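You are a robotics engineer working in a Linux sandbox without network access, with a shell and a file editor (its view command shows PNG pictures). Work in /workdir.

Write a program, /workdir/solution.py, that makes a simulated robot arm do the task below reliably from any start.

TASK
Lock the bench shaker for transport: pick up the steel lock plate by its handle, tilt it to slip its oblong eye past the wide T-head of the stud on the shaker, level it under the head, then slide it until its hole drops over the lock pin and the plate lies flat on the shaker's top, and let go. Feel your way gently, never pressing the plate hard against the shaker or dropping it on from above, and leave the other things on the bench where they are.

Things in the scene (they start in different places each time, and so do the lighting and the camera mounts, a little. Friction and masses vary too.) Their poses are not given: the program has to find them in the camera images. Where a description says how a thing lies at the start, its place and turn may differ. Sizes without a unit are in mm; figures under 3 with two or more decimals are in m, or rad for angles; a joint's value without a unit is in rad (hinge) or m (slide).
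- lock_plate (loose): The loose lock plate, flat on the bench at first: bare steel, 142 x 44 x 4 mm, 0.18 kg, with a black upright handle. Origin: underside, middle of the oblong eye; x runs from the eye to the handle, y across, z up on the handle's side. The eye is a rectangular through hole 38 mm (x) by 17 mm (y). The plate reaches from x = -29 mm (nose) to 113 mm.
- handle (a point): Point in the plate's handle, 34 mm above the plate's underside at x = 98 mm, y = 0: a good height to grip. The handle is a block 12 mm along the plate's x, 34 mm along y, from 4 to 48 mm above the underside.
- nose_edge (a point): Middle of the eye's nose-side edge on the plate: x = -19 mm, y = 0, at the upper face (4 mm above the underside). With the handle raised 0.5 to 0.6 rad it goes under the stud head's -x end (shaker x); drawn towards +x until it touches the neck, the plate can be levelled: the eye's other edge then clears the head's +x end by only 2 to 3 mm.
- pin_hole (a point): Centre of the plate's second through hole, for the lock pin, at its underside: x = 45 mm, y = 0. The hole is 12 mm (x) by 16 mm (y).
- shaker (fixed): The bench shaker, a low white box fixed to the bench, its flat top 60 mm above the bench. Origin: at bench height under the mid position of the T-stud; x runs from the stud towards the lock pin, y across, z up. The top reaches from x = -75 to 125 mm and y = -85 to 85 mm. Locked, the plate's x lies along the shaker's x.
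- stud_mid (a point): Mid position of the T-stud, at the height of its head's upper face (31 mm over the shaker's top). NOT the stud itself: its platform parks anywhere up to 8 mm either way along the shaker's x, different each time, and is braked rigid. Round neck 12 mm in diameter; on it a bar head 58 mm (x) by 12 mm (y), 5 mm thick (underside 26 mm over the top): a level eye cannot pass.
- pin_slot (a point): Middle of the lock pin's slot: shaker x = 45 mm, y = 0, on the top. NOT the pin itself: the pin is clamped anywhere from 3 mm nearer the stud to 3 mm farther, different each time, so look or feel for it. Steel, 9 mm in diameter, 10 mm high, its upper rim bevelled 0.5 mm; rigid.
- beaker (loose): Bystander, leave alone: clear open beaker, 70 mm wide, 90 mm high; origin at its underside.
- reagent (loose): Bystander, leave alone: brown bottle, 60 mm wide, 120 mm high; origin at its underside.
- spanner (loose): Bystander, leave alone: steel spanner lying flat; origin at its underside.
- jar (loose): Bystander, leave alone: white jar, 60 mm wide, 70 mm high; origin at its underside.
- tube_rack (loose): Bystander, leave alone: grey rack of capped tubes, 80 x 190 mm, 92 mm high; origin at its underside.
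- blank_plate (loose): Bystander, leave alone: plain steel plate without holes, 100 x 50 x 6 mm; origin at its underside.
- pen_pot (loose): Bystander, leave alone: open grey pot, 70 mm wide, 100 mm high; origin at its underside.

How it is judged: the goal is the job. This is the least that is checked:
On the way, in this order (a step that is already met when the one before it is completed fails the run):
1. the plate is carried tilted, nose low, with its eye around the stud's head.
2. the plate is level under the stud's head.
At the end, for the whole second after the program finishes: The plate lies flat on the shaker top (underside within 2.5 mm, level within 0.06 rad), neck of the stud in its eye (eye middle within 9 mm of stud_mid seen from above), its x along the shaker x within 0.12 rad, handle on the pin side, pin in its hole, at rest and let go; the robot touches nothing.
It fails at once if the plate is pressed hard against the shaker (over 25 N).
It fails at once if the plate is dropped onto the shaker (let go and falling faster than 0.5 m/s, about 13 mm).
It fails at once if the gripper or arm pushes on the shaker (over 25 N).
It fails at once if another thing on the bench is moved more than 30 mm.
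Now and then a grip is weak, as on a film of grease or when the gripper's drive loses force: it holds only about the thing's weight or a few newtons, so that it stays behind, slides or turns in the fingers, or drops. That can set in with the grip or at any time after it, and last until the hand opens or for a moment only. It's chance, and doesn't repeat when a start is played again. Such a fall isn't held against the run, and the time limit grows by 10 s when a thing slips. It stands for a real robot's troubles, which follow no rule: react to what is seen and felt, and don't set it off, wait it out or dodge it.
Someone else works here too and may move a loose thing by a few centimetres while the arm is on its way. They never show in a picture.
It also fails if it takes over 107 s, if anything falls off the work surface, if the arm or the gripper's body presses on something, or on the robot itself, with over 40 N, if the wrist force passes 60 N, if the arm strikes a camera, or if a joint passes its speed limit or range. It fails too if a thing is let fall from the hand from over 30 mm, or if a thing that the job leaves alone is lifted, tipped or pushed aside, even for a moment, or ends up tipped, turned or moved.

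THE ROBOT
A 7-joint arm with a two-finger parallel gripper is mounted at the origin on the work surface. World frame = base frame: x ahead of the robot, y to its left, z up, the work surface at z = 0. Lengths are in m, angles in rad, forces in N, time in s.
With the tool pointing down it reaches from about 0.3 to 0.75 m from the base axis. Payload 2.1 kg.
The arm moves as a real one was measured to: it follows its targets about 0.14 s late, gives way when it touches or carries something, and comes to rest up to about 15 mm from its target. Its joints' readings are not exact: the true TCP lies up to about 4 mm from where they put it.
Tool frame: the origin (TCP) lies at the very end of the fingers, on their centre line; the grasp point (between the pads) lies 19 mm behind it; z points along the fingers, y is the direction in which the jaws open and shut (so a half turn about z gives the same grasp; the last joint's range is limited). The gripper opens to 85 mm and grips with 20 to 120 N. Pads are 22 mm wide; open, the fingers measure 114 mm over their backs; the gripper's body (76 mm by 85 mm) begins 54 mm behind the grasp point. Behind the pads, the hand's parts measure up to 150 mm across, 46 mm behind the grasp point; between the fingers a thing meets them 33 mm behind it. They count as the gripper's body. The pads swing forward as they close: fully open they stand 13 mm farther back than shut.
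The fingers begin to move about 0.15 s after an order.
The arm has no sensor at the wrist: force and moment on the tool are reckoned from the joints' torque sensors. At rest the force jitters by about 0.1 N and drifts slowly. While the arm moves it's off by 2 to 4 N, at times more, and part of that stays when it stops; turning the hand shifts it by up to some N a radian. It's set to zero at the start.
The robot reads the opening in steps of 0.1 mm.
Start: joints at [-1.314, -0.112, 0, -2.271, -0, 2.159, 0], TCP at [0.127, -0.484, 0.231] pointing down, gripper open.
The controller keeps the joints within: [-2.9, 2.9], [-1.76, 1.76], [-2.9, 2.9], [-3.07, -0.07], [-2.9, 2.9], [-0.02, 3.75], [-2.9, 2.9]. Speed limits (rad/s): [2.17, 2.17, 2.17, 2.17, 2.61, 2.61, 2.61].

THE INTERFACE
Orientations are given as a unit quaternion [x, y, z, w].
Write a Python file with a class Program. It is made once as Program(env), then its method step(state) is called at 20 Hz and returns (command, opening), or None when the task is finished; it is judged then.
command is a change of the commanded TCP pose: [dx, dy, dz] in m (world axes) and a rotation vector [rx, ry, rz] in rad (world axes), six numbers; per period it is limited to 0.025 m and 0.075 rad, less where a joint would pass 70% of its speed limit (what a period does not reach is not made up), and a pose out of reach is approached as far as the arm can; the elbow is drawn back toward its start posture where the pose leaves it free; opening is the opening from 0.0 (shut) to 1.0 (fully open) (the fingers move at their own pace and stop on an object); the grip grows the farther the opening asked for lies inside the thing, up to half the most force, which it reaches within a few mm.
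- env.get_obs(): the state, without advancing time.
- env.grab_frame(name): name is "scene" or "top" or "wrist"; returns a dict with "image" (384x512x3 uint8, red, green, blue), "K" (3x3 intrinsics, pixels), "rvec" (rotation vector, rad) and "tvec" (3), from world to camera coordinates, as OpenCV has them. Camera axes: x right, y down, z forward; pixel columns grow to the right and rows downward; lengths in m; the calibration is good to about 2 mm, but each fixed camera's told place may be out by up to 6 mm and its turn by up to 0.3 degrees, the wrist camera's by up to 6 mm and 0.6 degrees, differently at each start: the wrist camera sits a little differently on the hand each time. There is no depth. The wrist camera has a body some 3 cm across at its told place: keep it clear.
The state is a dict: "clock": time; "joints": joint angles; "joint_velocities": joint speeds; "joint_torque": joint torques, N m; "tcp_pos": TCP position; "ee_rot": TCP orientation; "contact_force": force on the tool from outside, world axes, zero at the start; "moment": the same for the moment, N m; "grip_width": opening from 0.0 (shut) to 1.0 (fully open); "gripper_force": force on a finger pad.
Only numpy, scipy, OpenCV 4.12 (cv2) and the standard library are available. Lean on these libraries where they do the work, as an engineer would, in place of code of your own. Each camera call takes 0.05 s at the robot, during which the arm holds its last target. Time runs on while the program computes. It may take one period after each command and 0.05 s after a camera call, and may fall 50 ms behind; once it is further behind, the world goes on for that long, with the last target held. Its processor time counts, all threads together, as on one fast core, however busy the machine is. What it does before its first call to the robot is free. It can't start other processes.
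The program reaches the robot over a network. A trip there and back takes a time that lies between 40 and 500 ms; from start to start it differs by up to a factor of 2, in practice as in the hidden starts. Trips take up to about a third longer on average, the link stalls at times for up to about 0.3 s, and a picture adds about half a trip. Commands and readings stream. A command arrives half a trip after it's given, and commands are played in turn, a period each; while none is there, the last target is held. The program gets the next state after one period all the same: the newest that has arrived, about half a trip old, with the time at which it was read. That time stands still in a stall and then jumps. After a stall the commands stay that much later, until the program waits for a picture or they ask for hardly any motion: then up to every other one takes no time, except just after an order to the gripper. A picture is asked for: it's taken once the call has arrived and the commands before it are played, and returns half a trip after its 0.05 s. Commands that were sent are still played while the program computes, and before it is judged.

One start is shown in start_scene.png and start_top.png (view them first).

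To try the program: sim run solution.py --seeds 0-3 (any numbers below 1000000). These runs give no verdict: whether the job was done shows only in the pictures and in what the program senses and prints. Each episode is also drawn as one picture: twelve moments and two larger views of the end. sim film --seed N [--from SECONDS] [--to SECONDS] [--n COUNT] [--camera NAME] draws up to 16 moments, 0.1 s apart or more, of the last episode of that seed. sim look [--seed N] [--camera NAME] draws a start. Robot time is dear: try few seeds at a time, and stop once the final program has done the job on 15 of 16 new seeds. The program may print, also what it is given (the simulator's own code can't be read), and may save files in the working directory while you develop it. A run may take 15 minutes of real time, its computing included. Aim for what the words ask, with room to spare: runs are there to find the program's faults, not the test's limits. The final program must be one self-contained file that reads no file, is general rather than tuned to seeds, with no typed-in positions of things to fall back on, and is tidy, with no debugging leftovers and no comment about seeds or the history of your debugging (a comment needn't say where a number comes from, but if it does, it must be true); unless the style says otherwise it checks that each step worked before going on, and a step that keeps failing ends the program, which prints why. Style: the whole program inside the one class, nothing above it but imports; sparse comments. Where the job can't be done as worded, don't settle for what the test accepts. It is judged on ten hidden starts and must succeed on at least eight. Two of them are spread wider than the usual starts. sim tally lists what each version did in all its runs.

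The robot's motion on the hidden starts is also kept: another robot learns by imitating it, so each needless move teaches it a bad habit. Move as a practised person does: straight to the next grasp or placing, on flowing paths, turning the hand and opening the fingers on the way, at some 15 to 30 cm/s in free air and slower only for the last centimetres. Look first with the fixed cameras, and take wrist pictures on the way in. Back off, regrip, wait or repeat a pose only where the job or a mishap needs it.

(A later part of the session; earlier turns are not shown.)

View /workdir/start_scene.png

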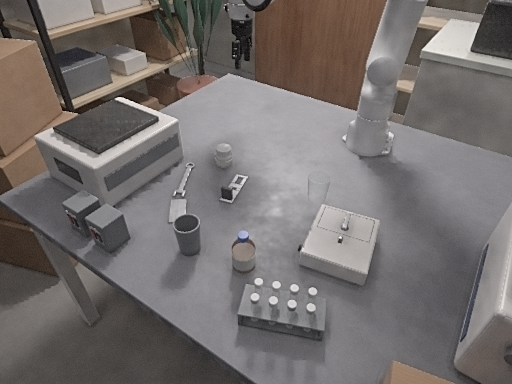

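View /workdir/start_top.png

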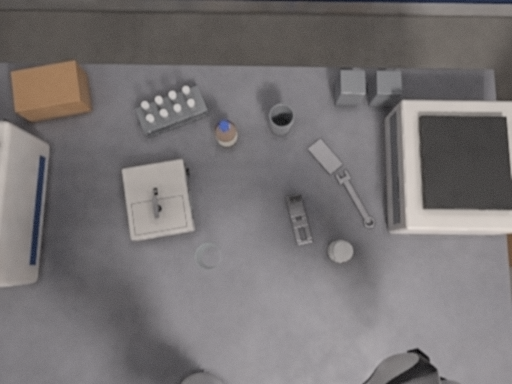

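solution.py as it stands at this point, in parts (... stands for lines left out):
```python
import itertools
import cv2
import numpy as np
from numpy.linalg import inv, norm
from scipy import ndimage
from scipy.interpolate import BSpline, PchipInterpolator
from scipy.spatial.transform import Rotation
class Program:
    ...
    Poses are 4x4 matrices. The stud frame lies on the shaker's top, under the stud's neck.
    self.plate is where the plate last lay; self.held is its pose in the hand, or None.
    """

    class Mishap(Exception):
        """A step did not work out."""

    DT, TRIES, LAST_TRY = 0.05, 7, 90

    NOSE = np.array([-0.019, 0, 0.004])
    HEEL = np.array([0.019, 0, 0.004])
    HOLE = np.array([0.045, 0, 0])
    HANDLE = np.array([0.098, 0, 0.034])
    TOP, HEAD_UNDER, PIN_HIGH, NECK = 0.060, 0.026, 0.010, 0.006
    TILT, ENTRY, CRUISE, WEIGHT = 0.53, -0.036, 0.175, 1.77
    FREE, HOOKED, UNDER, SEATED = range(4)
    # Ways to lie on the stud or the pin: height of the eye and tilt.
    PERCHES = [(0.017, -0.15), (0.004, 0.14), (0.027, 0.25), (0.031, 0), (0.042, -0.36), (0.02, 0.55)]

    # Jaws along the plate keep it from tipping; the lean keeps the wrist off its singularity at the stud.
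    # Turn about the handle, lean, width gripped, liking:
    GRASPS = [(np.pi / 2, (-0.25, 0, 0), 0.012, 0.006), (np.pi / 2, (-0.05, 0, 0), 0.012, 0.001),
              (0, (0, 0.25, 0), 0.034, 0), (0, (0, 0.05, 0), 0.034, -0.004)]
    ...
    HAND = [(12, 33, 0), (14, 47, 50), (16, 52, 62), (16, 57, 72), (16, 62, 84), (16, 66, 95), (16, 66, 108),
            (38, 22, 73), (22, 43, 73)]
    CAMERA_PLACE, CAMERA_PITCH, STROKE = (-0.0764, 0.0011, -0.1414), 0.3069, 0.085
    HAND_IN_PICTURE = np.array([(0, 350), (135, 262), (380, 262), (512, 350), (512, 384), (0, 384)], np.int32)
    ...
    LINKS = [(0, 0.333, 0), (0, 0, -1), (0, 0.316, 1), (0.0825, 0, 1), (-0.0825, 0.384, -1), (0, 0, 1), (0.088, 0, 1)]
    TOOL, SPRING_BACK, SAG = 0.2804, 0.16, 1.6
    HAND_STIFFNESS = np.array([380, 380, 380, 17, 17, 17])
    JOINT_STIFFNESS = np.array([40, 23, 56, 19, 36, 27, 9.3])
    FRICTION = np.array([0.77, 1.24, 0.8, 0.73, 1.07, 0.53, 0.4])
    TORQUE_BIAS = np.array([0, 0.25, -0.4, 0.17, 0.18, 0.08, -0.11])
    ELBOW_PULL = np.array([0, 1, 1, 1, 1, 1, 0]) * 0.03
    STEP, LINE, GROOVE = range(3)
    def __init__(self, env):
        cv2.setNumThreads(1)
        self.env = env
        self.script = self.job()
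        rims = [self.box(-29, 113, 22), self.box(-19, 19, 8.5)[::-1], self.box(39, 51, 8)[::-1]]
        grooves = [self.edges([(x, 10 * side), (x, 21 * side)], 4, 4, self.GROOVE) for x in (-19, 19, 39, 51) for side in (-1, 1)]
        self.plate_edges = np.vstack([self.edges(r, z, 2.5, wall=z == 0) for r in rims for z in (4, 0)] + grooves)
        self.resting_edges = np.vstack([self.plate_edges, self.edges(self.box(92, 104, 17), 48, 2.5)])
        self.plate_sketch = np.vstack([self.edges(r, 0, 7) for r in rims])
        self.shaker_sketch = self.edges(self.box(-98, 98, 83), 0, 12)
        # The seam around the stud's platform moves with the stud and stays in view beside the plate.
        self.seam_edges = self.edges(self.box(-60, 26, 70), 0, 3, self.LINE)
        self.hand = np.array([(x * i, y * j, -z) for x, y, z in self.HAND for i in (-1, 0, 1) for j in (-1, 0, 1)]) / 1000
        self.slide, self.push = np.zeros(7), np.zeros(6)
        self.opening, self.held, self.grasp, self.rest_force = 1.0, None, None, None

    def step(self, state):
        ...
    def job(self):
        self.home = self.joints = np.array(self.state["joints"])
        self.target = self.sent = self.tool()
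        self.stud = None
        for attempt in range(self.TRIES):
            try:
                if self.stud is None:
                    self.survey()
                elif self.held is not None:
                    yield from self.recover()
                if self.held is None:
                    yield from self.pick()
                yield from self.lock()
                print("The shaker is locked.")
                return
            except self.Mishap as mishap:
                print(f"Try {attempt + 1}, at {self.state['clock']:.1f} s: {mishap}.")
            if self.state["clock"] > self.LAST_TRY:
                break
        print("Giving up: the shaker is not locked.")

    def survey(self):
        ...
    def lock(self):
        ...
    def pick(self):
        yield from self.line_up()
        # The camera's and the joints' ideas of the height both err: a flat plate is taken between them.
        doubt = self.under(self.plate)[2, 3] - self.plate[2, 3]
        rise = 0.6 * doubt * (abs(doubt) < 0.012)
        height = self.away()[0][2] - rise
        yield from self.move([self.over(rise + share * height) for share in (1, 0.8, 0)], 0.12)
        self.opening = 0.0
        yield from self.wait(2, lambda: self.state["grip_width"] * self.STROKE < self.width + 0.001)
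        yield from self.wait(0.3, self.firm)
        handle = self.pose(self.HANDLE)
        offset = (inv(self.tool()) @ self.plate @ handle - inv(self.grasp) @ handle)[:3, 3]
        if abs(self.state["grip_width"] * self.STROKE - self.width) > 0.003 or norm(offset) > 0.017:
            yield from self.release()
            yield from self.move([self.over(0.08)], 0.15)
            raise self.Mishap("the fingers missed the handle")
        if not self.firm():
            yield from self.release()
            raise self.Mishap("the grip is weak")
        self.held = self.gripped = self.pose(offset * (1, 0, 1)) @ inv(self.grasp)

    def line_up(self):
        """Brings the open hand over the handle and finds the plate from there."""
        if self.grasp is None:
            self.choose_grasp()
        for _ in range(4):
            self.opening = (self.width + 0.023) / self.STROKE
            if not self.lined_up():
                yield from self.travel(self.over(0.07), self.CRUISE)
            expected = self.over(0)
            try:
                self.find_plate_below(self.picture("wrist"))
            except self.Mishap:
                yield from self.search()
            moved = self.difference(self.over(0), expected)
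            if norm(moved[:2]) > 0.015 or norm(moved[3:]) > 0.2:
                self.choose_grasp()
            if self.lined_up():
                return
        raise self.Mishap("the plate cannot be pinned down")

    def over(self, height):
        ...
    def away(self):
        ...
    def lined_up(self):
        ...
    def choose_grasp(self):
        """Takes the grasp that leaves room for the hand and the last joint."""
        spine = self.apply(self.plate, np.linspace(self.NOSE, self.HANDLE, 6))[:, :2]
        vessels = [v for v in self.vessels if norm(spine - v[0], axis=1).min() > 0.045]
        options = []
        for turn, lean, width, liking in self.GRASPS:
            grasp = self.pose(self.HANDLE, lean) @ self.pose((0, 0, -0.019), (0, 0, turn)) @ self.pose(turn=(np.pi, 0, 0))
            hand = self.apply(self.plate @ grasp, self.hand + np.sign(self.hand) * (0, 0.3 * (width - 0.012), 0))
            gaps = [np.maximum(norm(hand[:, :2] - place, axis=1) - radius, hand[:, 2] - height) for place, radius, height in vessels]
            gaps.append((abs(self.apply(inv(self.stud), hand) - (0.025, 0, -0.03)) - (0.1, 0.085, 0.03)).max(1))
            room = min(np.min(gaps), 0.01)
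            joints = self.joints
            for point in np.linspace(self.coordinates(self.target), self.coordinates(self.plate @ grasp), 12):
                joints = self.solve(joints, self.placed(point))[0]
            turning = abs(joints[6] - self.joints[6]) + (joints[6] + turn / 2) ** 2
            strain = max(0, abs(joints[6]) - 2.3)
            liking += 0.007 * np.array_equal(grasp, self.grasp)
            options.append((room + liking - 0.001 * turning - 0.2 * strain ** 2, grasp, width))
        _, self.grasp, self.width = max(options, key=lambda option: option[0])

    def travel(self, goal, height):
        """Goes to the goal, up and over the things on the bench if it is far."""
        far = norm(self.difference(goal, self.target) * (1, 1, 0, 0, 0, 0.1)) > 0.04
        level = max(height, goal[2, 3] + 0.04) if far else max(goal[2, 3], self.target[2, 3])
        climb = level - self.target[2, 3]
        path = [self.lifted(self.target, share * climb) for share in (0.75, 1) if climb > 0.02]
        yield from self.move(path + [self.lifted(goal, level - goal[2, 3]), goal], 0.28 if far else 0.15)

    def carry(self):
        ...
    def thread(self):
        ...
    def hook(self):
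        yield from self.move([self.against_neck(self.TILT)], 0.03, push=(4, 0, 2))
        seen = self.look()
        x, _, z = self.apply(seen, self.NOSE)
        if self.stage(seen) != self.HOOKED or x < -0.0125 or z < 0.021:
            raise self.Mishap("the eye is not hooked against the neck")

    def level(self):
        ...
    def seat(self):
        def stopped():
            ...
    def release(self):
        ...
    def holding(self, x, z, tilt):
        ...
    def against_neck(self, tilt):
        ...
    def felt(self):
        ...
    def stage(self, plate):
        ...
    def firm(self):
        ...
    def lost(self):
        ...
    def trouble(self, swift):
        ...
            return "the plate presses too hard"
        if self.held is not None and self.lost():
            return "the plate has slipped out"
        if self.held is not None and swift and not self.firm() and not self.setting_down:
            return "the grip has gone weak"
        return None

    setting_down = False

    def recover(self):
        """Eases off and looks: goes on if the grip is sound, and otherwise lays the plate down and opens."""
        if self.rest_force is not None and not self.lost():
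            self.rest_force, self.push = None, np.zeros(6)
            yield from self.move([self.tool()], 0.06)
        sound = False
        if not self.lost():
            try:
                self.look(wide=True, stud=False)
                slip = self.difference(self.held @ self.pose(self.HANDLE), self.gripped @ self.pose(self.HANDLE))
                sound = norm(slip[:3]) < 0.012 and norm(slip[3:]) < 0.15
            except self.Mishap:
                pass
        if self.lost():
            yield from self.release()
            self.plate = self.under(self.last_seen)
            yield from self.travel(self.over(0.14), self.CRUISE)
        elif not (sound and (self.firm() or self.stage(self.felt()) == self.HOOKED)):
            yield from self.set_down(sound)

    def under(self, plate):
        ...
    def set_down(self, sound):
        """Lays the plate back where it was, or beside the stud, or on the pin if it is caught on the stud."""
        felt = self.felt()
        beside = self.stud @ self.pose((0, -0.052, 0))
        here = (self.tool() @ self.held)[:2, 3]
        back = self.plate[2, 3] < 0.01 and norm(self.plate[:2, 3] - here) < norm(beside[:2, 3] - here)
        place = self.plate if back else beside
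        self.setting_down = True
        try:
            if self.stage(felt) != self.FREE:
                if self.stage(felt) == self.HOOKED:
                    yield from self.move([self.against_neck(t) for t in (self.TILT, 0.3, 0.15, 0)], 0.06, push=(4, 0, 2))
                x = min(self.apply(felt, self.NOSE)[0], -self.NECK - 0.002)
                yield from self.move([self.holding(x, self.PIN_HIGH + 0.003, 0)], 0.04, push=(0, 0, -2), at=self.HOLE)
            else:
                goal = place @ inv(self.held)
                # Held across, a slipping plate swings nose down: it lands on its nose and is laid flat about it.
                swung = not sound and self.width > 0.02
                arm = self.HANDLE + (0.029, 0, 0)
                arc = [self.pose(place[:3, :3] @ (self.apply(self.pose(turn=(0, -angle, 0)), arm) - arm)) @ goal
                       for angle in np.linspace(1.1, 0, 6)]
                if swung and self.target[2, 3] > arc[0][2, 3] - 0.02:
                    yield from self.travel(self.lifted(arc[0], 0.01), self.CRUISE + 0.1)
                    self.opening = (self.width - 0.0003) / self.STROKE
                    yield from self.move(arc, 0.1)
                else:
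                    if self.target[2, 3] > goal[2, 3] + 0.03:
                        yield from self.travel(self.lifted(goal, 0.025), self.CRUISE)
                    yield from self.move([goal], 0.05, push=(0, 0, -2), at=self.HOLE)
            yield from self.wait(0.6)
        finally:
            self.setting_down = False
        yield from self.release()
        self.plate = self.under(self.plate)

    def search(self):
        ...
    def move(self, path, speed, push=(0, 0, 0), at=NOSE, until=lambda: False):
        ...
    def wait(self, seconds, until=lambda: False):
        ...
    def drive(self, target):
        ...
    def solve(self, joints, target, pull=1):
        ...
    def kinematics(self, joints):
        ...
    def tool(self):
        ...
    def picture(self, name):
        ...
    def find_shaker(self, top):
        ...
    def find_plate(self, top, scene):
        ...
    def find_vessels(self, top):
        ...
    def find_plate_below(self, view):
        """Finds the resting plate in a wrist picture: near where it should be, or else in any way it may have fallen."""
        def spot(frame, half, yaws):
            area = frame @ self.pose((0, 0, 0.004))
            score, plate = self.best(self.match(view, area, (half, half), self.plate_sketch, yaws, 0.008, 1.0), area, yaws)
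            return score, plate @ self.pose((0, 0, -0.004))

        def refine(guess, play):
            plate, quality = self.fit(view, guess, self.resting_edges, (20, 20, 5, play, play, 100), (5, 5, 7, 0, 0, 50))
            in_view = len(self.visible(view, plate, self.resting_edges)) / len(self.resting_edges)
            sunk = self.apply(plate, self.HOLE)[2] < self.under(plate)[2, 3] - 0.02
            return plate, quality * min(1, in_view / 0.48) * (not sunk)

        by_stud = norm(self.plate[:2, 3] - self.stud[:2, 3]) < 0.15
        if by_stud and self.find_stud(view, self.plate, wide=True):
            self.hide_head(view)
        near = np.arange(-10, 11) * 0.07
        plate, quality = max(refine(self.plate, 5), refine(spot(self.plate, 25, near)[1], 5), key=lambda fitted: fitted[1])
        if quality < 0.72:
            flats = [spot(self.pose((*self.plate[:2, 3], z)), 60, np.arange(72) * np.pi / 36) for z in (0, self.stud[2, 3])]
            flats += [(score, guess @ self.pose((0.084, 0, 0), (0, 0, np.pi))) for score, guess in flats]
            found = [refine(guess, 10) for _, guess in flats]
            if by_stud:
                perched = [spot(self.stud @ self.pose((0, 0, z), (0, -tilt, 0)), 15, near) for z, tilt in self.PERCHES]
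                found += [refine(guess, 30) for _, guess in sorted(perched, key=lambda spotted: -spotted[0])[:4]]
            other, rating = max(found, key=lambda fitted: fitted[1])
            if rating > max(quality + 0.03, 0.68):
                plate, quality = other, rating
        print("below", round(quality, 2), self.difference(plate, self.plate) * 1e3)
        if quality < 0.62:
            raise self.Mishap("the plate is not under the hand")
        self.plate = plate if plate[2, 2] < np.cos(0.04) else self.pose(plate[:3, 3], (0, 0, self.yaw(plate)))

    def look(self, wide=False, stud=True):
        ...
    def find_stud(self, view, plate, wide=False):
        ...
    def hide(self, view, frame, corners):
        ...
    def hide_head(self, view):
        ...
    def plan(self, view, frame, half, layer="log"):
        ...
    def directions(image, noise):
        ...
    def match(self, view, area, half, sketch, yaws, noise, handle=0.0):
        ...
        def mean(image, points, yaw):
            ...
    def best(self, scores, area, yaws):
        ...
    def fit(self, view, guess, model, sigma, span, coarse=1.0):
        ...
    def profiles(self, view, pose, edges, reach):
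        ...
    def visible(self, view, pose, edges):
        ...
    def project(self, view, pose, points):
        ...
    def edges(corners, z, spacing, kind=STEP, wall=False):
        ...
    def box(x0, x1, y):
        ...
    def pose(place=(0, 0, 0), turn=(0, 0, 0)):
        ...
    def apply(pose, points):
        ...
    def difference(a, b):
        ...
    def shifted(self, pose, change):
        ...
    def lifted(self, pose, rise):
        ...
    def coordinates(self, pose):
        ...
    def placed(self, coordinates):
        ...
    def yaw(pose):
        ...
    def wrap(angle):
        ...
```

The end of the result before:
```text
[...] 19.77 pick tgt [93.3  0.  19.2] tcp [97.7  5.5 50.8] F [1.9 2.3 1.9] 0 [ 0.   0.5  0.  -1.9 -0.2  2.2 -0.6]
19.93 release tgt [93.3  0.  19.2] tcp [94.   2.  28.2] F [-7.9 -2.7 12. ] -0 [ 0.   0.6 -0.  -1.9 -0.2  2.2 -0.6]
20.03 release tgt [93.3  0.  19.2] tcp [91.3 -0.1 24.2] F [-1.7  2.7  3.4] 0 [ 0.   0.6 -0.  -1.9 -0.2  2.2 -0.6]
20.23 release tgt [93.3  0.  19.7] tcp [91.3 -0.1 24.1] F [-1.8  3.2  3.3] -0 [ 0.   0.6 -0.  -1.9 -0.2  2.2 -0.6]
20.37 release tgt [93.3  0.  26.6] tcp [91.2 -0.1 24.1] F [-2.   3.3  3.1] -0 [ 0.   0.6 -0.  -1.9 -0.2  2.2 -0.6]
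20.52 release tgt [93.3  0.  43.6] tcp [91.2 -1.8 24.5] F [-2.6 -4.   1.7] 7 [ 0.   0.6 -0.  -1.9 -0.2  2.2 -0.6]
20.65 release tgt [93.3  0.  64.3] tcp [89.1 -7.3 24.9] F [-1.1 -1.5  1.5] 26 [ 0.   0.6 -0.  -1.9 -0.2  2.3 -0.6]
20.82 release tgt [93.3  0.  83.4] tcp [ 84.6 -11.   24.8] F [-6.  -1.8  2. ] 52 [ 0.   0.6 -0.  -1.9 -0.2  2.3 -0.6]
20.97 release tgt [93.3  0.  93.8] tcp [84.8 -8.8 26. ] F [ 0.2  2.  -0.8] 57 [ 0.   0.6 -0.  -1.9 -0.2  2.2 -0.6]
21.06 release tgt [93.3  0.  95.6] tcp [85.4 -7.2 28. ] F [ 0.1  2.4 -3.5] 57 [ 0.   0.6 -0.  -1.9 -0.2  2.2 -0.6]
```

```bash
cd /workdir; export OMP_NUM_THREADS=1; tail -1500 all.log | grep below | awk '{print $2}' | sort | uniq -c; cat offl4.py; cat offl.py; sim tally | tail -30
```

```text
      1 0.34
      1 0.37
      3 0.38
      4 0.39
      6 0.4
      1 0.41
      1 0.42
      1 0.43
      1 0.53
      2 0.54
      1 0.56
      1 0.5853629
      1 0.61
      2 0.63
      1 0.64
      1 0.66931623
      1 0.6797856
      2 0.68
      1 0.68517804
      1 0.69
      1 0.696661
      1 0.70152795
      4 0.71
      4 0.72
      1 0.73
      3 0.74
      1 0.7496853
      2 0.75
      3 0.76
      1 0.76272964
      1 0.77740204
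      2 0.78
      1 0.79
      1 0.7935399
      1 0.8
      7 0.81
      8 0.82
      5 0.83
      1 0.83933306
      8 0.84
      4 0.85
      4 0.86
      1 0.86376405
      4 0.87
      2 0.88
      1 0.89
      1 0.9
      2 0.92
      1 0.93
      1 0.9345448
from ov import *
import io,contextlib,time
np.set_printoptions(precision=1,suppress=True,linewidth=170)
rng=np.random.default_rng(0)
for n in (0,1,2,3,4,5,6,8,9,11,12,14,16,17,18,19):
    log,fr=pickle.load(open(f'data/run{n}.pkl','rb'));p=Program(Env());out=str(n)
    k=next(k for k,f in enumerate(fr) if 'release' in f[0] or 'let_go' in f[0]);name,f,i,st=fr[k];p.env.f=f;p.env.st=st
    l=[l for l in log[:i] if l[5] is not None][-1];true=l[4]@l[5]
    for r in range(5):
        p.stud=l[6];p.plate=p.pose(true[:3,3]+rng.uniform(-.04,.04,3)*(1,1,0),(0,0,p.yaw(true)+rng.uniform(-.5,.5)));b=io.StringIO();t=time.process_time()
        try:
            with contextlib.redirect_stdout(b): p.find_plate_below(p.picture('wrist'))
            e=p.difference(p.plate,true);out+=' | %.0f %.0f %s'%(np.linalg.norm(e[:3])*1e3,np.linalg.norm(e[3:])*1e3,b.getvalue().splitlines()[-1][6:10])
        except p.Mishap as m: out+=' | '+str(m)[4:14]
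    print(out,'%.2f'%(time.process_time()-t))
import pickle,glob,numpy as np,time
from solution import Program
np.set_printoptions(precision=3,suppress=True)
class Env:
    def __init__(s,d): s.d=d
    def grab_frame(s,n): return s.d[n]
    def get_obs(s): return s.d['st']
for f in sorted(glob.glob('data/s*.pkl')):
    d=pickle.load(open(f,'rb'));p=Program(Env(d));t=time.process_time();p.step(d['st'])
    g=p.grasp
    print(f,p.plate[:2,3],round(p.yaw(p.plate),2),p.stud[:2,3],round(p.yaw(p.stud),2),len(p.vessels),round(p.yaw(g),1),np.round(g[:3,2],2),[v[2] for v in p.vessels],round(time.process_time()-t,2))
version 1, probe.py: 2 runs, on seeds 0-1; peak wrist force 0 N, highest fall 0 mm, largest shift of a thing to be left alone 0 mm
version 2, probe.py: 24 runs, on seeds 0-23; peak wrist force 0 N, highest fall 0 mm, largest shift of a thing to be left alone 0 mm
version 3, ex1.py: 2 runs, on seeds 1,10; peak wrist force 4 N, highest fall 0 mm, largest shift of a thing to be left alone 0 mm
version 4, dev.py: 2 runs, on seeds 2-3; peak wrist force 16 N, highest fall 5 mm, largest shift of a thing to be left alone 0 mm
version 5, dev.py: 3 runs, on seeds 2-4; peak wrist force 8 N, highest fall 0 mm, largest shift of a thing to be left alone 0 mm
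version 6, dev.py: 8 runs, on seeds 5-6,8-9,11-12,14,19; peak wrist force 10 N, highest fall 0 mm, largest shift of a thing to be left alone 0 mm
version 7, dev.py: 8 runs, on seeds 0-1,5,11,16-19; peak wrist force 29 N, highest fall 0 mm, largest shift of a thing to be left alone 0 mm
version 8, dev.py: 6 runs, on seeds 2,8-10,14,19; peak wrist force 28 N, highest fall 52 mm, largest shift of a thing to be left alone 0 mm
version 9, dev.py: 6 runs, on seeds 2-3,6,9-10,19; peak wrist force 0 N, highest fall 0 mm, largest shift of a thing to be left alone 0 mm
version 10, dev.py: 6 runs, on seeds 2-3,6,9-10,19; peak wrist force 39 N, highest fall 137 mm, largest shift of a thing to be left alone 0 mm
The program as it stands hasn't run.
```

```bash
cd /workdir; export OMP_NUM_THREADS=1; cat ov.py; cat > o5.py <<'E'
from ov import *
np.set_printoptions(precision=1,suppress=True,linewidth=170)
log,fr=pickle.load(open('data/run19.pkl','rb'));p=Program(Env())
for name,f,i,st in fr:
    if 'pick' in name and st['clock']>13:
        p.env.f=f;p.env.st=st;l=log[i-1];p.stud=l[6];p.plate=l[8];v=p.picture('wrist');print(name,st['clock'])
        p.find_stud(v,p.plate,wide=True);p.hide_head(v)
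        near = np.arange(-10, 11) * 0.07
        for z,t in p.PERCHES+[(0.022,0.1),(.022,0)]:
            area=p.stud@p.pose((0,0,z),(0,-t,0))@p.pose((0,0,.004));sc,g=p.best(p.match(v,area,(15,15),p.plate_sketch,near,.008,1.),area,near);g=g@p.pose((0,0,-.004))
            for play in (30,100):
                pl,q=p.fit(v,g,p.resting_edges,(20,20,5 if play==30 else 10,play,play,100),(5,5,7,0,0,50))
                print('  ',z,t,'%.2f q %.2f'%(sc,q),p.difference(np.linalg.inv(p.stud)@pl,np.eye(4))*1e3)
E
python3 o5.py
```

```text
import pickle,sys,numpy as np,cv2
from solution import Program
from numpy.linalg import inv
class Env:
    def grab_frame(s,n): return s.f
    def get_obs(s): return s.st
def views(n):
    log,fr=pickle.load(open(f'data/run{n}.pkl','rb'));p=Program(Env())
    for name,f,i,st in fr[2:]:
        if i<len(log):
            p.env.f=f;p.env.st=st;yield p,name,p.picture('wrist'),log[i],log[i-1]
if __name__=='__main__':
  ims=[]
  for n in sys.argv[1:]:
    for p,name,v,l,l0 in views(n):
        if l[5] is None or 'pick' in name: continue
        if name[6:] not in('carry','level'): continue
        Z=4;im=cv2.resize(v['colour'].astype('u1'),None,fx=Z,fy=Z,interpolation=cv2.INTER_CUBIC)
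        for T,m,c in ((v['tool']@l[5],p.plate_edges,(255,0,0)),(l[6],p.stud_edges,(0,255,0))):
            for u in p.project(v,T,p.visible(v,T,m)[:,:3]): cv2.circle(im,tuple(np.rint((u+.5)*Z-.5).astype(int)),1,c,-1)
        u=p.project(v,v['tool']@l[5],np.array([[.03,0,0]]))[0]*Z
        ims.append(cv2.getRectSubPix(im,(950,900),tuple(u)))
  cv2.imwrite('pics/c.png',np.vstack([np.hstack(ims[i:i+2]) for i in range(0,len(ims),2)])[...,::-1])
wrist:pick 16.1083
stud 0.95 [-0.2 -0.6 -0.   0.8  1.2  2.3]
   0.017 -0.15 0.78 q 0.48 [ -4.9  -2.1  17.7 -39.2  74.  127.7]
   0.017 -0.15 0.78 q 0.50 [ -4.8  -2.1  17.6 -45.   69.6 126.3]
   0.004 0.14 0.78 q 0.66 [   4.7   -0.9   15.   -15.1 -155.7  111.9]
   0.004 0.14 0.78 q 0.88 [   6.7   -1.1   23.   -10.9 -206.1  100.7]
   0.027 0.25 0.74 q 0.89 [   6.8   -1.1   23.4  -10.  -208.8  101.2]
   0.027 0.25 0.74 q 0.89 [   6.8   -1.1   23.2  -10.2 -207.4  101.1]
   0.031 0 0.79 q 0.51 [ -2.8  -2.4  23.7 -13.7 -14.1 127.5]
   0.031 0 0.79 q 0.51 [ -2.8  -2.4  23.5 -15.5 -14.8 126.8]
   0.042 -0.36 0.76 q 0.51 [  6.3  -2.8  43.6   2.8 366.6 143.4]
   0.042 -0.36 0.76 q 0.49 [  6.2  -3.1  45.  -17.4 364.9 151. ]
   0.02 0.55 0.65 q 0.54 [  -5.    -3.5    4.   -31.4 -535.5  108.1]
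   0.02 0.55 0.65 q 0.54 [  -5.    -3.5    3.5  -32.7 -534.5  107.5]
   0.022 0.1 0.78 q 0.60 [   4.4   -2.5   14.8   -7.3 -145.1  133.9]
   0.022 0.1 0.78 q 0.60 [   4.4   -2.5   14.8   -8.2 -147.8  132.9]
   0.022 0 0.78 q 0.49 [ -3.8  -3.2  33.  -30.5 -10.  116.5]
   0.022 0 0.78 q 0.49 [ -3.9  -3.1  33.2 -33.8 -10.2 115.5]
wrist:pick 22.2667
stud 0.97 [-0.1 -0.  -0.5 -2.6 -0.8 -3.7]
   0.017 -0.15 0.77 q 0.55 [  2.5   0.2  24.   10.9 108.2  12.5]
   0.017 -0.15 0.77 q 0.57 [  2.5   0.2  24.1  14.4 100.7  12.8]
   0.004 0.14 0.76 q 0.66 [  1.1  -1.   12.7   3.4 -91.   33.3]
   0.004 0.14 0.76 q 0.67 [  1.1  -1.   12.8   3.6 -89.6  33.5]
   0.027 0.25 0.81 q 0.85 [   3.8    0.3   24.9   -1.  -210.8   42.6]
   0.027 0.25 0.81 q 0.85 [   3.8    0.3   24.8   -0.8 -209.3   42.8]
   0.031 0 0.82 q 0.61 [  2.3   0.   31.6 -29.6 -40.9  43.4]
   0.031 0 0.82 q 0.59 [  2.3  -0.   31.8 -27.6 -46.4  43.9]
   0.042 -0.36 0.79 q 0.52 [  3.8  -0.6  33.6  47.1 373.5  91.8]
   0.042 -0.36 0.79 q 0.52 [  3.8  -0.6  33.4  51.8 372.8  91.6]
   0.02 0.55 0.67 q 0.52 [  -9.8   -2.2    2.5  -29.7 -554.5   64.6]
   0.02 0.55 0.67 q 0.53 [  -9.8   -2.2    2.4  -32.6 -554.5   63.9]
   0.022 0.1 0.82 q 0.61 [  3.6   0.1  29.8 -19.5 -94.3  43.8]
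   0.022 0.1 0.82 q 0.62 [  3.6   0.1  29.9 -20.  -94.1  43.7]
   0.022 0 0.81 q 0.63 [  1.5  -0.9  13.7   8.9 -47.7  30.4]
   0.022 0 0.81 q 0.63 [  1.4  -1.   13.6   6.8 -52.3  31. ]
wrist:pick 24.1583
stud 0.96 [-0.6  0.3 -0.1  0.6 -2.1  0.3]
   0.017 -0.15 0.86 q 0.52 [  0.6   0.1  24.2  -2.3 137.5  -1.4]
   0.017 -0.15 0.86 q 0.52 [  0.5   0.1  24.3  -2.6 138.   -1.6]
   0.004 0.14 0.81 q 0.50 [  -2.8   -2.3    4.8   -3.7 -148.    31.3]
   0.004 0.14 0.81 q 0.50 [  -2.8   -2.3    4.8   -3.4 -148.2   31.3]
   0.027 0.25 0.87 q 0.76 [   3.9    0.1   24.   -13.9 -195.8   36.6]
   0.027 0.25 0.87 q 0.76 [   3.9    0.1   23.9  -15.4 -194.8   36.3]
   0.031 0 0.85 q 0.52 [ -2.7   0.7  30.8  -3.8 -35.2  21.3]
   0.031 0 0.85 q 0.53 [ -2.5   0.6  30.9  -5.6 -46.2  22.6]
   0.042 -0.36 0.85 q 0.52 [  3.3   1.5  34.9  -0.9 357.6 -29.8]
   0.042 -0.36 0.85 q 0.52 [  3.2   1.4  34.7  -0.7 355.6 -29.5]
   0.02 0.55 0.69 q 0.49 [   8.    -1.    14.    -3.7 -512.1   74.2]
   0.02 0.55 0.69 q 0.50 [   8.    -1.    13.5   -3.6 -503.3   72.7]
   0.022 0.1 0.84 q 0.77 [   3.9    0.1   23.8  -10.7 -194.7   36.6]
   0.022 0.1 0.84 q 0.77 [   3.9    0.1   23.7  -13.9 -200.    36.4]
   0.022 0 0.86 q 0.50 [ -8.5   0.5  30.8   2.7 -10.1  21.7]
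   0.022 0 0.86 q 0.50 [ -8.6   0.5  30.9   3.3 -10.1  22.2]
```

```bash
cd /workdir; export OMP_NUM_THREADS=1; cp solution.py v2.py; python3 offl.py > o_before.txt; python3 - <<'E'
s=open('solution.py').read()
def r(a,b):
    global s
    assert s.count(a)==1,a
    s=s.replace(a,b)
r('''                perched = [spot(self.stud @ self.pose((0, 0, z), (0, -tilt, 0)), 15, near) for z, tilt in self.PERCHES]
                found += [refine(guess, 30) for _, guess in sorted(perched, key=lambda spotted: -spotted[0])[:4]]
''','''                perches = [self.stud @ self.pose((0, 0, z), (0, -tilt, 0)) for z, tilt in self.PERCHES]
                found += [refine(spot(perch, 15, near)[1], 80) for perch in perches]
''')
r('''    DT, TRIES, LAST_TRY = 0.05, 7, 90
''','''    DT, TRIES, SAME_MISHAPS, LAST_TRY = 0.05, 8, 3, 90
''')
r('''        self.opening, self.held, self.grasp, self.rest_force = 1.0, None, None, None
''','''        self.opening, self.setting_down = 1.0, False
        self.state = self.home = self.joints = self.target = self.sent = self.rest_force = None
        self.plate = self.stud = self.vessels = None
        self.grasp = self.width = self.held = self.gripped = self.last_held = None
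''')
s=s.replace('last_seen','last_held')
r('''    setting_down = False

    def recover''','''    def recover''')
r('''        self.stud = None
        for attempt in range(self.TRIES):
            try:''','''        mishaps = []
        while len(mishaps) < self.TRIES and self.state["clock"] < self.LAST_TRY:
            try:''')
r('''                print(f"Try {attempt + 1}, at {self.state['clock']:.1f} s: {mishap}.")
            if self.state["clock"] > self.LAST_TRY:
                break
        print("Giving up: the shaker is not locked.")
''','''                mishaps.append(str(mishap))
                print(f"Try {len(mishaps)}, at {self.state['clock']:.1f} s: {mishap}.")
                if mishaps.count(mishaps[-1]) == self.SAME_MISHAPS:
                    break
        print(f"Giving up, the shaker is not locked: {mishaps[-1]}.")
''')
r('''        yield from self.move([self.over(rise + share * height) for share in (1, 0.8, 0)], 0.12)
        self.opening = 0.0
''','''        path = [self.over(rise + share * height) for share in (1, 0.8, 0)]
        if self.clearance(self.apply(path[-1], self.hand)) > 0.025 and self.plate[2, 3] < 0.01:
            yield from self.move(path, 0.12)
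        else:
            yield from self.feel_down(path)
        self.opening = 0.0
''')
r('''    def line_up(self):
        """Brings the open hand over the handle and finds the plate from there."""
        if self.grasp is None:
            self.choose_grasp()
        for _ in range(4):
''','''    def feel_down(self, path):
        """Reaches for a handle on or beside the shaker, slowly enough to stop at a touch."""
        def touched():
            return norm(self.state["contact_force"] - force) > 8

        force = np.array(self.state["contact_force"])
        yield from self.move(path, 0.035, until=touched)
        yield from self.wait(0.5, touched)
        if touched():
            yield from self.move([self.over(0.08)], 0.15)
            raise self.Mishap("the way to the handle is blocked")

    def line_up(self):
        """Brings the open hand over the handle and finds the plate from there."""
        if self.grasp is None:
            self.choose_grasp()
        for attempt in range(3):
''')
r('''            except self.Mishap:
                yield from self.search()
            moved''','''            except self.Mishap:
                if attempt:
                    raise
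                yield from self.search()
                self.choose_grasp()
                continue
            moved''')
r('''            gaps.append((abs(self.apply(inv(self.stud), hand) - (0.025, 0, -0.03)) - (0.1, 0.085, 0.03)).max(1))
            room = min(np.min(gaps), 0.01)
''','''            room = min(np.min(gaps, initial=0.01), self.clearance(hand))
''')
r('''            strain = max(0, abs(joints[6]) - 2.3)
''','''            strain = max(0, abs(joints[6]) - 2.3) + max(0, joints[3] + 1.0)
''')
r('''        """Takes the grasp that leaves room for the hand and the last joint."""''','''        """Takes the grasp that leaves room for the hand, the elbow and the last joint."""''')
r('''    def travel(self, goal, height):''','''    def clearance(self, points):
        """How far the nearest of the points is from the shaker's box."""
        return (abs(self.apply(inv(self.stud), points) - (0.025, 0, -0.03)) - (0.1, 0.085, 0.03)).max(1).min()

    def travel(self, goal, height):''')
r('''"the plate is not under the hand"''','''"the plate is not to be seen, handle up, under the hand"''')
open('solution.py','w').write(s)
E
python3 offl.py > o_after.txt; diff <(sed 's/ [0-9.]*$//' o_before.txt) <(sed 's/ [0-9.]*$//' o_after.txt); python3 - <<'E'
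import pickle,glob,numpy as np
from solution import Program
class Env:
    def __init__(s,d): s.d=d
    def grab_frame(s,n): return s.d[n]
    def get_obs(s): return s.d['st']
for f in sorted(glob.glob('data/s*.pkl')):
    d=pickle.load(open(f,'rb'));p=Program(Env(d));p.step(d['st']);print(round(p.clearance(p.apply(p.over(0),p.hand))*1e3),end=' ')
E
```

```text
111 195 42 139 120 221 248 47 311 121 118 183 182 171 178 219 119 312 128 159 96 330 262 128
```

```bash
cd /workdir; export OMP_NUM_THREADS=1; cp solution.py v3_debug.py; sed -i '/^ *print("\(below\|held\|stud\)"/d' solution.py; grep -n "print(" solution.py; awk 'length>120{print FILENAME":"FNR": "length": "$0}' solution.py; python3 -m pyflakes solution.py; for n in $(grep -oP '^\s+def \K\w+' solution.py) $(grep -oP '\b[A-Z][A-Z_]{2,}\b' solution.py | sort -u); do c=$(grep -cw $n solution.py); [ $c -lt 2 ] && echo unused $n; done; wc -l solution.py
```

```text
92:                print("The shaker is locked.")
96:                print(f"Try {len(mishaps)}, at {self.state['clock']:.1f} s: {mishap}.")
99:        print(f"Giving up, the shaker is not locked: {mishaps[-1]}.")
solution.py:59: 130:         grooves = [self.edges([(x, 10 * side), (x, 21 * side)], 4, 4, self.GROOVE) for x in (-19, 19, 39, 51) for side in (-1, 1)]
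solution.py:66: 122:         self.hand = np.array([(x * i, y * j, -z) for x, y, z in self.HAND for i in (-1, 0, 1) for j in (-1, 0, 1)]) / 1000
solution.py:196: 124:         return norm(offset[:2]) < 0.05 * slack and norm(turn[:2]) < 0.12 and abs(turn[2]) < 0.5 * slack and offset[2] < 0.16
solution.py:204: 122:             grasp = self.pose(self.HANDLE, lean) @ self.pose((0, 0, -0.019), (0, 0, turn)) @ self.pose(turn=(np.pi, 0, 0))
solution.py:206: 133:             gaps = [np.maximum(norm(hand[:, :2] - place, axis=1) - radius, hand[:, 2] - height) for place, radius, height in vessels]
solution.py:233: 124:             yield from self.move([self.stud @ self.pose((self.ENTRY - 0.003 - x, 0, -0.002)) @ felt @ inv(self.held)], 0.04)
solution.py:244: 125:         self.sent = self.shifted(self.sent, self.difference(self.tool() @ nose, self.target @ nose) * (0.5, 0.9, 0, 0, 0, 0))
solution.py:258: 122:         yield from self.move([self.against_neck(tilt) for tilt in np.linspace(self.TILT, 0, 5)[1:]], 0.06, push=(4, 0, 2))
solution.py:360: 121:                     yield from self.move([self.against_neck(t) for t in (self.TILT, 0.3, 0.15, 0)], 0.06, push=(4, 0, 2))
solution.py:451: 121:         lead = jacobian @ np.linalg.solve(stiffness, self.FRICTION * self.slide + jacobian.T @ wrench - self.TORQUE_BIAS)
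solution.py:524: 121:         score = -(cv2.filter2D(cos, -1, ring * np.cos(angle)) + cv2.filter2D(sin, -1, ring * np.sin(angle))) / ring.sum()
solution.py:540: 121:         """Finds the resting plate in a wrist picture: near where it should be, or else in any way it may have fallen."""
solution.py:543: 123:             score, plate = self.best(self.match(view, area, (half, half), self.plate_sketch, yaws, 0.008, 1.0), area, yaws)
solution.py:547: 121:             plate, quality = self.fit(view, guess, self.resting_edges, (20, 20, 5, play, play, 100), (5, 5, 7, 0, 0, 50))
solution.py:556: 123:         plate, quality = max(refine(self.plate, 5), refine(spot(self.plate, 25, near)[1], 5), key=lambda fitted: fitted[1])
solution.py:558: 124:             flats = [spot(self.pose((*self.plate[:2, 3], z)), 60, np.arange(72) * np.pi / 36) for z in (0, self.stud[2, 3])]
solution.py:627: 122:         raised, covered = (self.plan(view, area @ self.pose((0, 0, 0.032)), padded, layer) for layer in ("log", "hidden"))
solution.py:672: 128:             peak = (strength >= np.roll(strength, 1, 1)) & (strength > np.roll(strength, -1, 1)) & (abs(offsets) <= width + 0.5)
unused __init__
unused INTER_CUBIC
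unused INTER_LINEAR
unused MORPH_BLACKHAT
unused WARP_INVERSE_MAP
771 solution.py
```

```bash
cd /workdir; export OMP_NUM_THREADS=1; cut -c1-70 o_after.txt; python3 - <<'E'
s=open('solution.py').read()
def r(a,b):
    global s
    assert s.count(a)==1,a
    s=s.replace(a,b)
r('''self.GROOVE) for x in (-19, 19, 39, 51) for side in (-1, 1)]''','''self.GROOVE)
                   for x in (-19, 19, 39, 51) for side in (-1, 1)]''')
r('''np.array([(x * i, y * j, -z) for x, y, z in self.HAND for i in (-1, 0, 1) for j in (-1, 0, 1)]) / 1000''',
'''np.array([(x * i, y * j, -z) for x, y, z in self.HAND
                              for i in (-1, 0, 1) for j in (-1, 0, 1)]) / 1000''')
r('''        return norm(offset[:2]) < 0.05 * slack and norm(turn[:2]) < 0.12 and abs(turn[2]) < 0.5 * slack and offset[2] < 0.16
''','''        above = norm(offset[:2]) < 0.05 * slack and offset[2] < 0.16
        return above and norm(turn[:2]) < 0.12 and abs(turn[2]) < 0.5 * slack
''')
r('''            grasp = self.pose(self.HANDLE, lean) @ self.pose((0, 0, -0.019), (0, 0, turn)) @ self.pose(turn=(np.pi, 0, 0))
''','''            fingers = self.pose((0, 0, -0.019), (0, 0, turn)) @ self.pose(turn=(np.pi, 0, 0))
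            grasp = self.pose(self.HANDLE, lean) @ fingers
''')
r('''hand[:, 2] - height) for place, radius''','''hand[:, 2] - height)
                    for place, radius''')
r('''            yield from self.move([self.stud @ self.pose((self.ENTRY - 0.003 - x, 0, -0.002)) @ felt @ inv(self.held)], 0.04)
''','''            unhooked = self.stud @ self.pose((self.ENTRY - 0.003 - x, 0, -0.002)) @ felt
            yield from self.move([unhooked @ inv(self.held)], 0.04)
''')
r('''        self.sent = self.shifted(self.sent, self.difference(self.tool() @ nose, self.target @ nose) * (0.5, 0.9, 0, 0, 0, 0))
''','''        error = self.difference(self.tool() @ nose, self.target @ nose)
        self.sent = self.shifted(self.sent, error * (0.5, 0.9, 0, 0, 0, 0))
''')
r('''        yield from self.move([self.against_neck(tilt) for tilt in np.linspace(self.TILT, 0, 5)[1:]], 0.06, push=(4, 0, 2))
''','''        path = [self.against_neck(tilt) for tilt in np.linspace(self.TILT, 0, 5)[1:]]
        yield from self.move(path, 0.06, push=self.DRAW)
''')
r('''                    yield from self.move([self.against_neck(t) for t in (self.TILT, 0.3, 0.15, 0)], 0.06, push=(4, 0, 2))
''','''                    path = [self.against_neck(tilt) for tilt in (self.TILT, 0.3, 0.15, 0)]
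                    yield from self.move(path, 0.06, push=self.DRAW)
''')
r('''0.03, push=(4, 0, 2))''','''0.03, push=self.DRAW)''')
r('''    FREE, HOOKED''','''    DRAW = (4, 0, 2)  # N: keeps the nose edge in the corner between neck and head
    FREE, HOOKED''')
r('''        lead = jacobian @ np.linalg.solve(stiffness, self.FRICTION * self.slide + jacobian.T @ wrench - self.TORQUE_BIAS)
''','''        torque = self.FRICTION * self.slide + jacobian.T @ wrench - self.TORQUE_BIAS
        lead = jacobian @ np.linalg.solve(stiffness, torque)
''')
r('''        score = -(cv2.filter2D(cos, -1, ring * np.cos(angle)) + cv2.filter2D(sin, -1, ring * np.sin(angle))) / ring.sum()
''','''        ring /= ring.sum()
        score = -cv2.filter2D(cos, -1, ring * np.cos(angle)) - cv2.filter2D(sin, -1, ring * np.sin(angle))
''')
r('''near where it should be, or else in any way it may have fallen."""''','''near where it should be, or else as it may have fallen."""''')
r('''            score, plate = self.best(self.match(view, area, (half, half), self.plate_sketch, yaws, 0.008, 1.0), area, yaws)
            return score, plate @ self.pose((0, 0, -0.004))
''','''            scores = self.match(view, area, (half, half), self.plate_sketch, yaws, 0.008, 1.0)
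            return self.best(scores, area, yaws)[1] @ self.pose((0, 0, -0.004))
''')
r('''            plate, quality = self.fit(view, guess, self.resting_edges, (20, 20, 5, play, play, 100), (5, 5, 7, 0, 0, 50))
''','''            plate, quality = self.fit(view, guess, self.resting_edges, (20, 20, 5, play, play, 100),
                                      (5, 5, 7, 0, 0, 50))
''')
r('''        near = np.arange(-10, 11) * 0.07
        plate, quality = max(refine(self.plate, 5), refine(spot(self.plate, 25, near)[1], 5), key=lambda fitted: fitted[1])
''','''        near, around = np.arange(-10, 11) * 0.07, np.arange(72) * np.pi / 36
        found = [refine(self.plate, 5), refine(spot(self.plate, 25, near), 5)]
        plate, quality = max(found, key=lambda fitted: fitted[1])
''')
r('''60, np.arange(72) * np.pi / 36) for z''','''60, around) for z''')
r('''            flats += [(score, guess @ self.pose((0.084, 0, 0), (0, 0, np.pi))) for score, guess in flats]
            found = [refine(guess, 10) for _, guess in flats]''','''            flats += [guess @ self.pose((0.084, 0, 0), (0, 0, np.pi)) for guess in flats]
            found = [refine(guess, 10) for guess in flats]''')
r('''refine(spot(perch, 15, near)[1], 80)''','''refine(spot(perch, 15, near), 80)''')
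r('''        raised, covered = (self.plan(view, area @ self.pose((0, 0, 0.032)), padded, layer) for layer in ("log", "hidden"))
''','''        handle_area = area @ self.pose((0, 0, 0.032))
        raised, covered = self.plan(view, handle_area, padded), self.plan(view, handle_area, padded, "hidden")
''')
r('''            peak = (strength >= np.roll(strength, 1, 1)) & (strength > np.roll(strength, -1, 1)) & (abs(offsets) <= width + 0.5)
''','''            peak = (strength >= np.roll(strength, 1, 1)) & (strength > np.roll(strength, -1, 1))
            peak &= abs(offsets) <= width + 0.5
''')
open('solution.py','w').write(s)
E
awk 'length>120' solution.py; python3 offl.py > o3.txt; diff <(sed 's/ [0-9.]*$//' o3.txt) <(sed 's/ [0-9.]*$//' o_after.txt); python3 - <<'E'
import pickle,numpy as np,cv2
d=pickle.load(open('/workdir/data/s00.pkl','rb'))['top'];R=cv2.Rodrigues(np.array(d['rvec'],float))[0];c=-R.T@np.ravel(d['tvec'])
for u in ((0,0),(512,0),(512,384),(0,384)):
    r=R.T@np.linalg.inv(d['K'])@(*u,1);print(c-r*c[2]/r[2])
E
```

```text
data/s00.pkl [ 0.613 -0.125] -0.79 [0.545 0.122] -0.44 4 0.0 [-0.05 -0
data/s01.pkl [ 0.556 -0.176] 0.44 [0.527 0.192] 0.35 5 0.0 [-0.05 -0. 
data/s02.pkl [ 0.553 -0.182] 1.48 [0.524 0.123] -0.35 5 0.0 [-0.25 -0.
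data/s03.pkl [ 0.466 -0.263] 0.87 [0.507 0.111] 0.0 6 1.6 [ 0.   -0.25
data/s04.pkl [ 0.688 -0.101] -1.75 [0.557 0.138] -0.35 6 1.6 [ 0.   -0
data/s05.pkl [ 0.511 -0.287] 1.57 [0.549 0.169] -0.17 6 0.0 [-0.25 -0.
data/s06.pkl [ 0.454 -0.359] 1.66 [0.531 0.119] -0.09 4 0.0 [-0.25 -0.
data/s07.pkl [ 0.595 -0.137] 0.87 [0.541 0.177] -0.26 8 1.6 [ 0.   -0.
data/s08.pkl [ 0.481 -0.305] 0.44 [0.522 0.185] 0.17 7 1.6 [ 0.   -0.2
data/s09.pkl [ 0.529 -0.068] -1.22 [0.561 0.122] 0.17 4 1.6 [ 0.   -0.
data/s10.pkl [ 0.481 -0.05 ] -1.75 [0.562 0.108] -0.26 4 1.6 [ 0.   -0
data/s11.pkl [ 0.565 -0.281] 2.09 [0.5   0.138] -0.35 5 1.6 [ 0.   -0.
data/s12.pkl [ 0.532 -0.101] -1.05 [0.517 0.183] -0.26 8 1.6 [ 0.   -0
data/s13.pkl [ 0.427 -0.194] 0.52 [0.561 0.178] -0.17 5 1.6 [ 0.   -0.
data/s14.pkl [ 0.544 -0.275] 0.87 [0.553 0.129] 0.26 5 1.6 [ 0.   -0.2
data/s15.pkl [ 0.499 -0.293] 0.52 [0.545 0.174] -0.35 5 1.6 [ 0.   -0.
data/s16.pkl [ 0.7  -0.08] -1.66 [0.531 0.127] -0.17 6 1.6 [ 0.   -0.2
data/s17.pkl [ 0.451 -0.269] -2.79 [0.546 0.11 ] -0.09 5 1.6 [ 0.   -0
data/s18.pkl [ 0.412 -0.185] 0.7 [0.527 0.162] -0.35 6 1.6 [ 0.   -0.0
data/s19.pkl [ 0.544 -0.239] 1.31 [0.53  0.186] -0.35 5 0.0 [-0.25 -0.
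data/s20.pkl [ 0.46  -0.143] 0.35 [0.516 0.129] 0.0 5 1.6 [ 0.   -0.25
data/s21.pkl [ 0.604 -0.269] -1.83 [0.56  0.159] -0.35 6 1.6 [ 0.   -0
data/s22.pkl [ 0.535 -0.23 ] -0.96 [0.525 0.109] 0.09 6 1.6 [ 0.   -0.
data/s23.pkl [ 0.502 -0.236] 0.79 [0.548 0.15 ] -0.35 8 1.6 [ 0.   -0.
[1.16853023 0.64432852 0.        ]
[ 1.15888526 -0.92605653  0.        ]
[ 0.04650006 -0.81269635  0.        ]
[0.05710121 0.54643166 0.        ]
```

```bash
cd /workdir; sim run solution.py --seeds 100-107 | tee -a final.log
```

```text
seed 100: ran (21.9 s, 0.6 s of it while the program computed)
  peaks (forces smoothed over 0.04 s; joint_speed as a share of its limit): {'wrist_N': 6.26, 'joint_speed': 0.45}
  printed:
    The shaker is locked.
seed 101: ran (23.47 s, 0.52 s of it while the program computed)
  peaks (forces smoothed over 0.04 s; joint_speed as a share of its limit): {'wrist_N': 6.57, 'joint_speed': 0.43}
  printed:
    The shaker is locked.
seed 102: ran (16.16 s, 0.48 s of it while the program computed)
  peaks (forces smoothed over 0.04 s; joint_speed as a share of its limit): {'wrist_N': 8.17, 'joint_speed': 0.34}; upsets: ['lock_plate was moved 26 mm at 3.5 s']
  printed:
    Try 1, at 12.0 s: the eye is not hooked against the neck.
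    Try 2, at 13.6 s: the eye is not hooked against the neck.
    Try 3, at 14.7 s: the eye is not hooked against the neck.
    Giving up, the shaker is not locked: the eye is not hooked against the neck.
seed 103: ran (20.22 s, 0.82 s of it while the program computed)
  peaks (forces smoothed over 0.04 s; joint_speed as a share of its limit): {'wrist_N': 7.22, 'joint_speed': 0.37}; upsets: ['lock_plate was moved 18 mm at 2.6 s']
  printed:
    The shaker is locked.
seed 104: ran (21.97 s, 0.54 s of it while the program computed)
  peaks (forces smoothed over 0.04 s; joint_speed as a share of its limit): {'wrist_N': 6.24, 'joint_speed': 0.45}
  printed:
    The shaker is locked.
seed 105: ran (20.64 s, 0.57 s of it while the program computed)
  peaks (forces smoothed over 0.04 s; joint_speed as a share of its limit): {'wrist_N': 7.07, 'joint_speed': 0.45}; upsets: ['lock_plate was moved 29 mm at 3.4 s']
  printed:
    The shaker is locked.
seed 106: ran (20.17 s, 0.6 s of it while the program computed)
  peaks (forces smoothed over 0.04 s; joint_speed as a share of its limit): {'wrist_N': 6.84, 'joint_speed': 0.36}
  printed:
    The shaker is locked.
seed 107: ran (20.26 s, 0.61 s of it while the program computed)
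  peaks (forces smoothed over 0.04 s; joint_speed as a share of its limit): {'wrist_N': 7.08, 'joint_speed': 0.51}
  printed:
    The shaker is locked.
seed 100 drawn, picture: /workdir/pics/film_75_100.png
seed 101 drawn, picture: /workdir/pics/film_75_101.png
seed 102 drawn, picture: /workdir/pics/film_75_102.png
seed 103 drawn, picture: /workdir/pics/film_75_103.png
seed 104 drawn, picture: /workdir/pics/film_75_104.png
seed 105 drawn, picture: /workdir/pics/film_75_105.png
seed 106 drawn, picture: /workdir/pics/film_75_106.png
seed 107 drawn, picture: /workdir/pics/film_75_107.png
8 run
```

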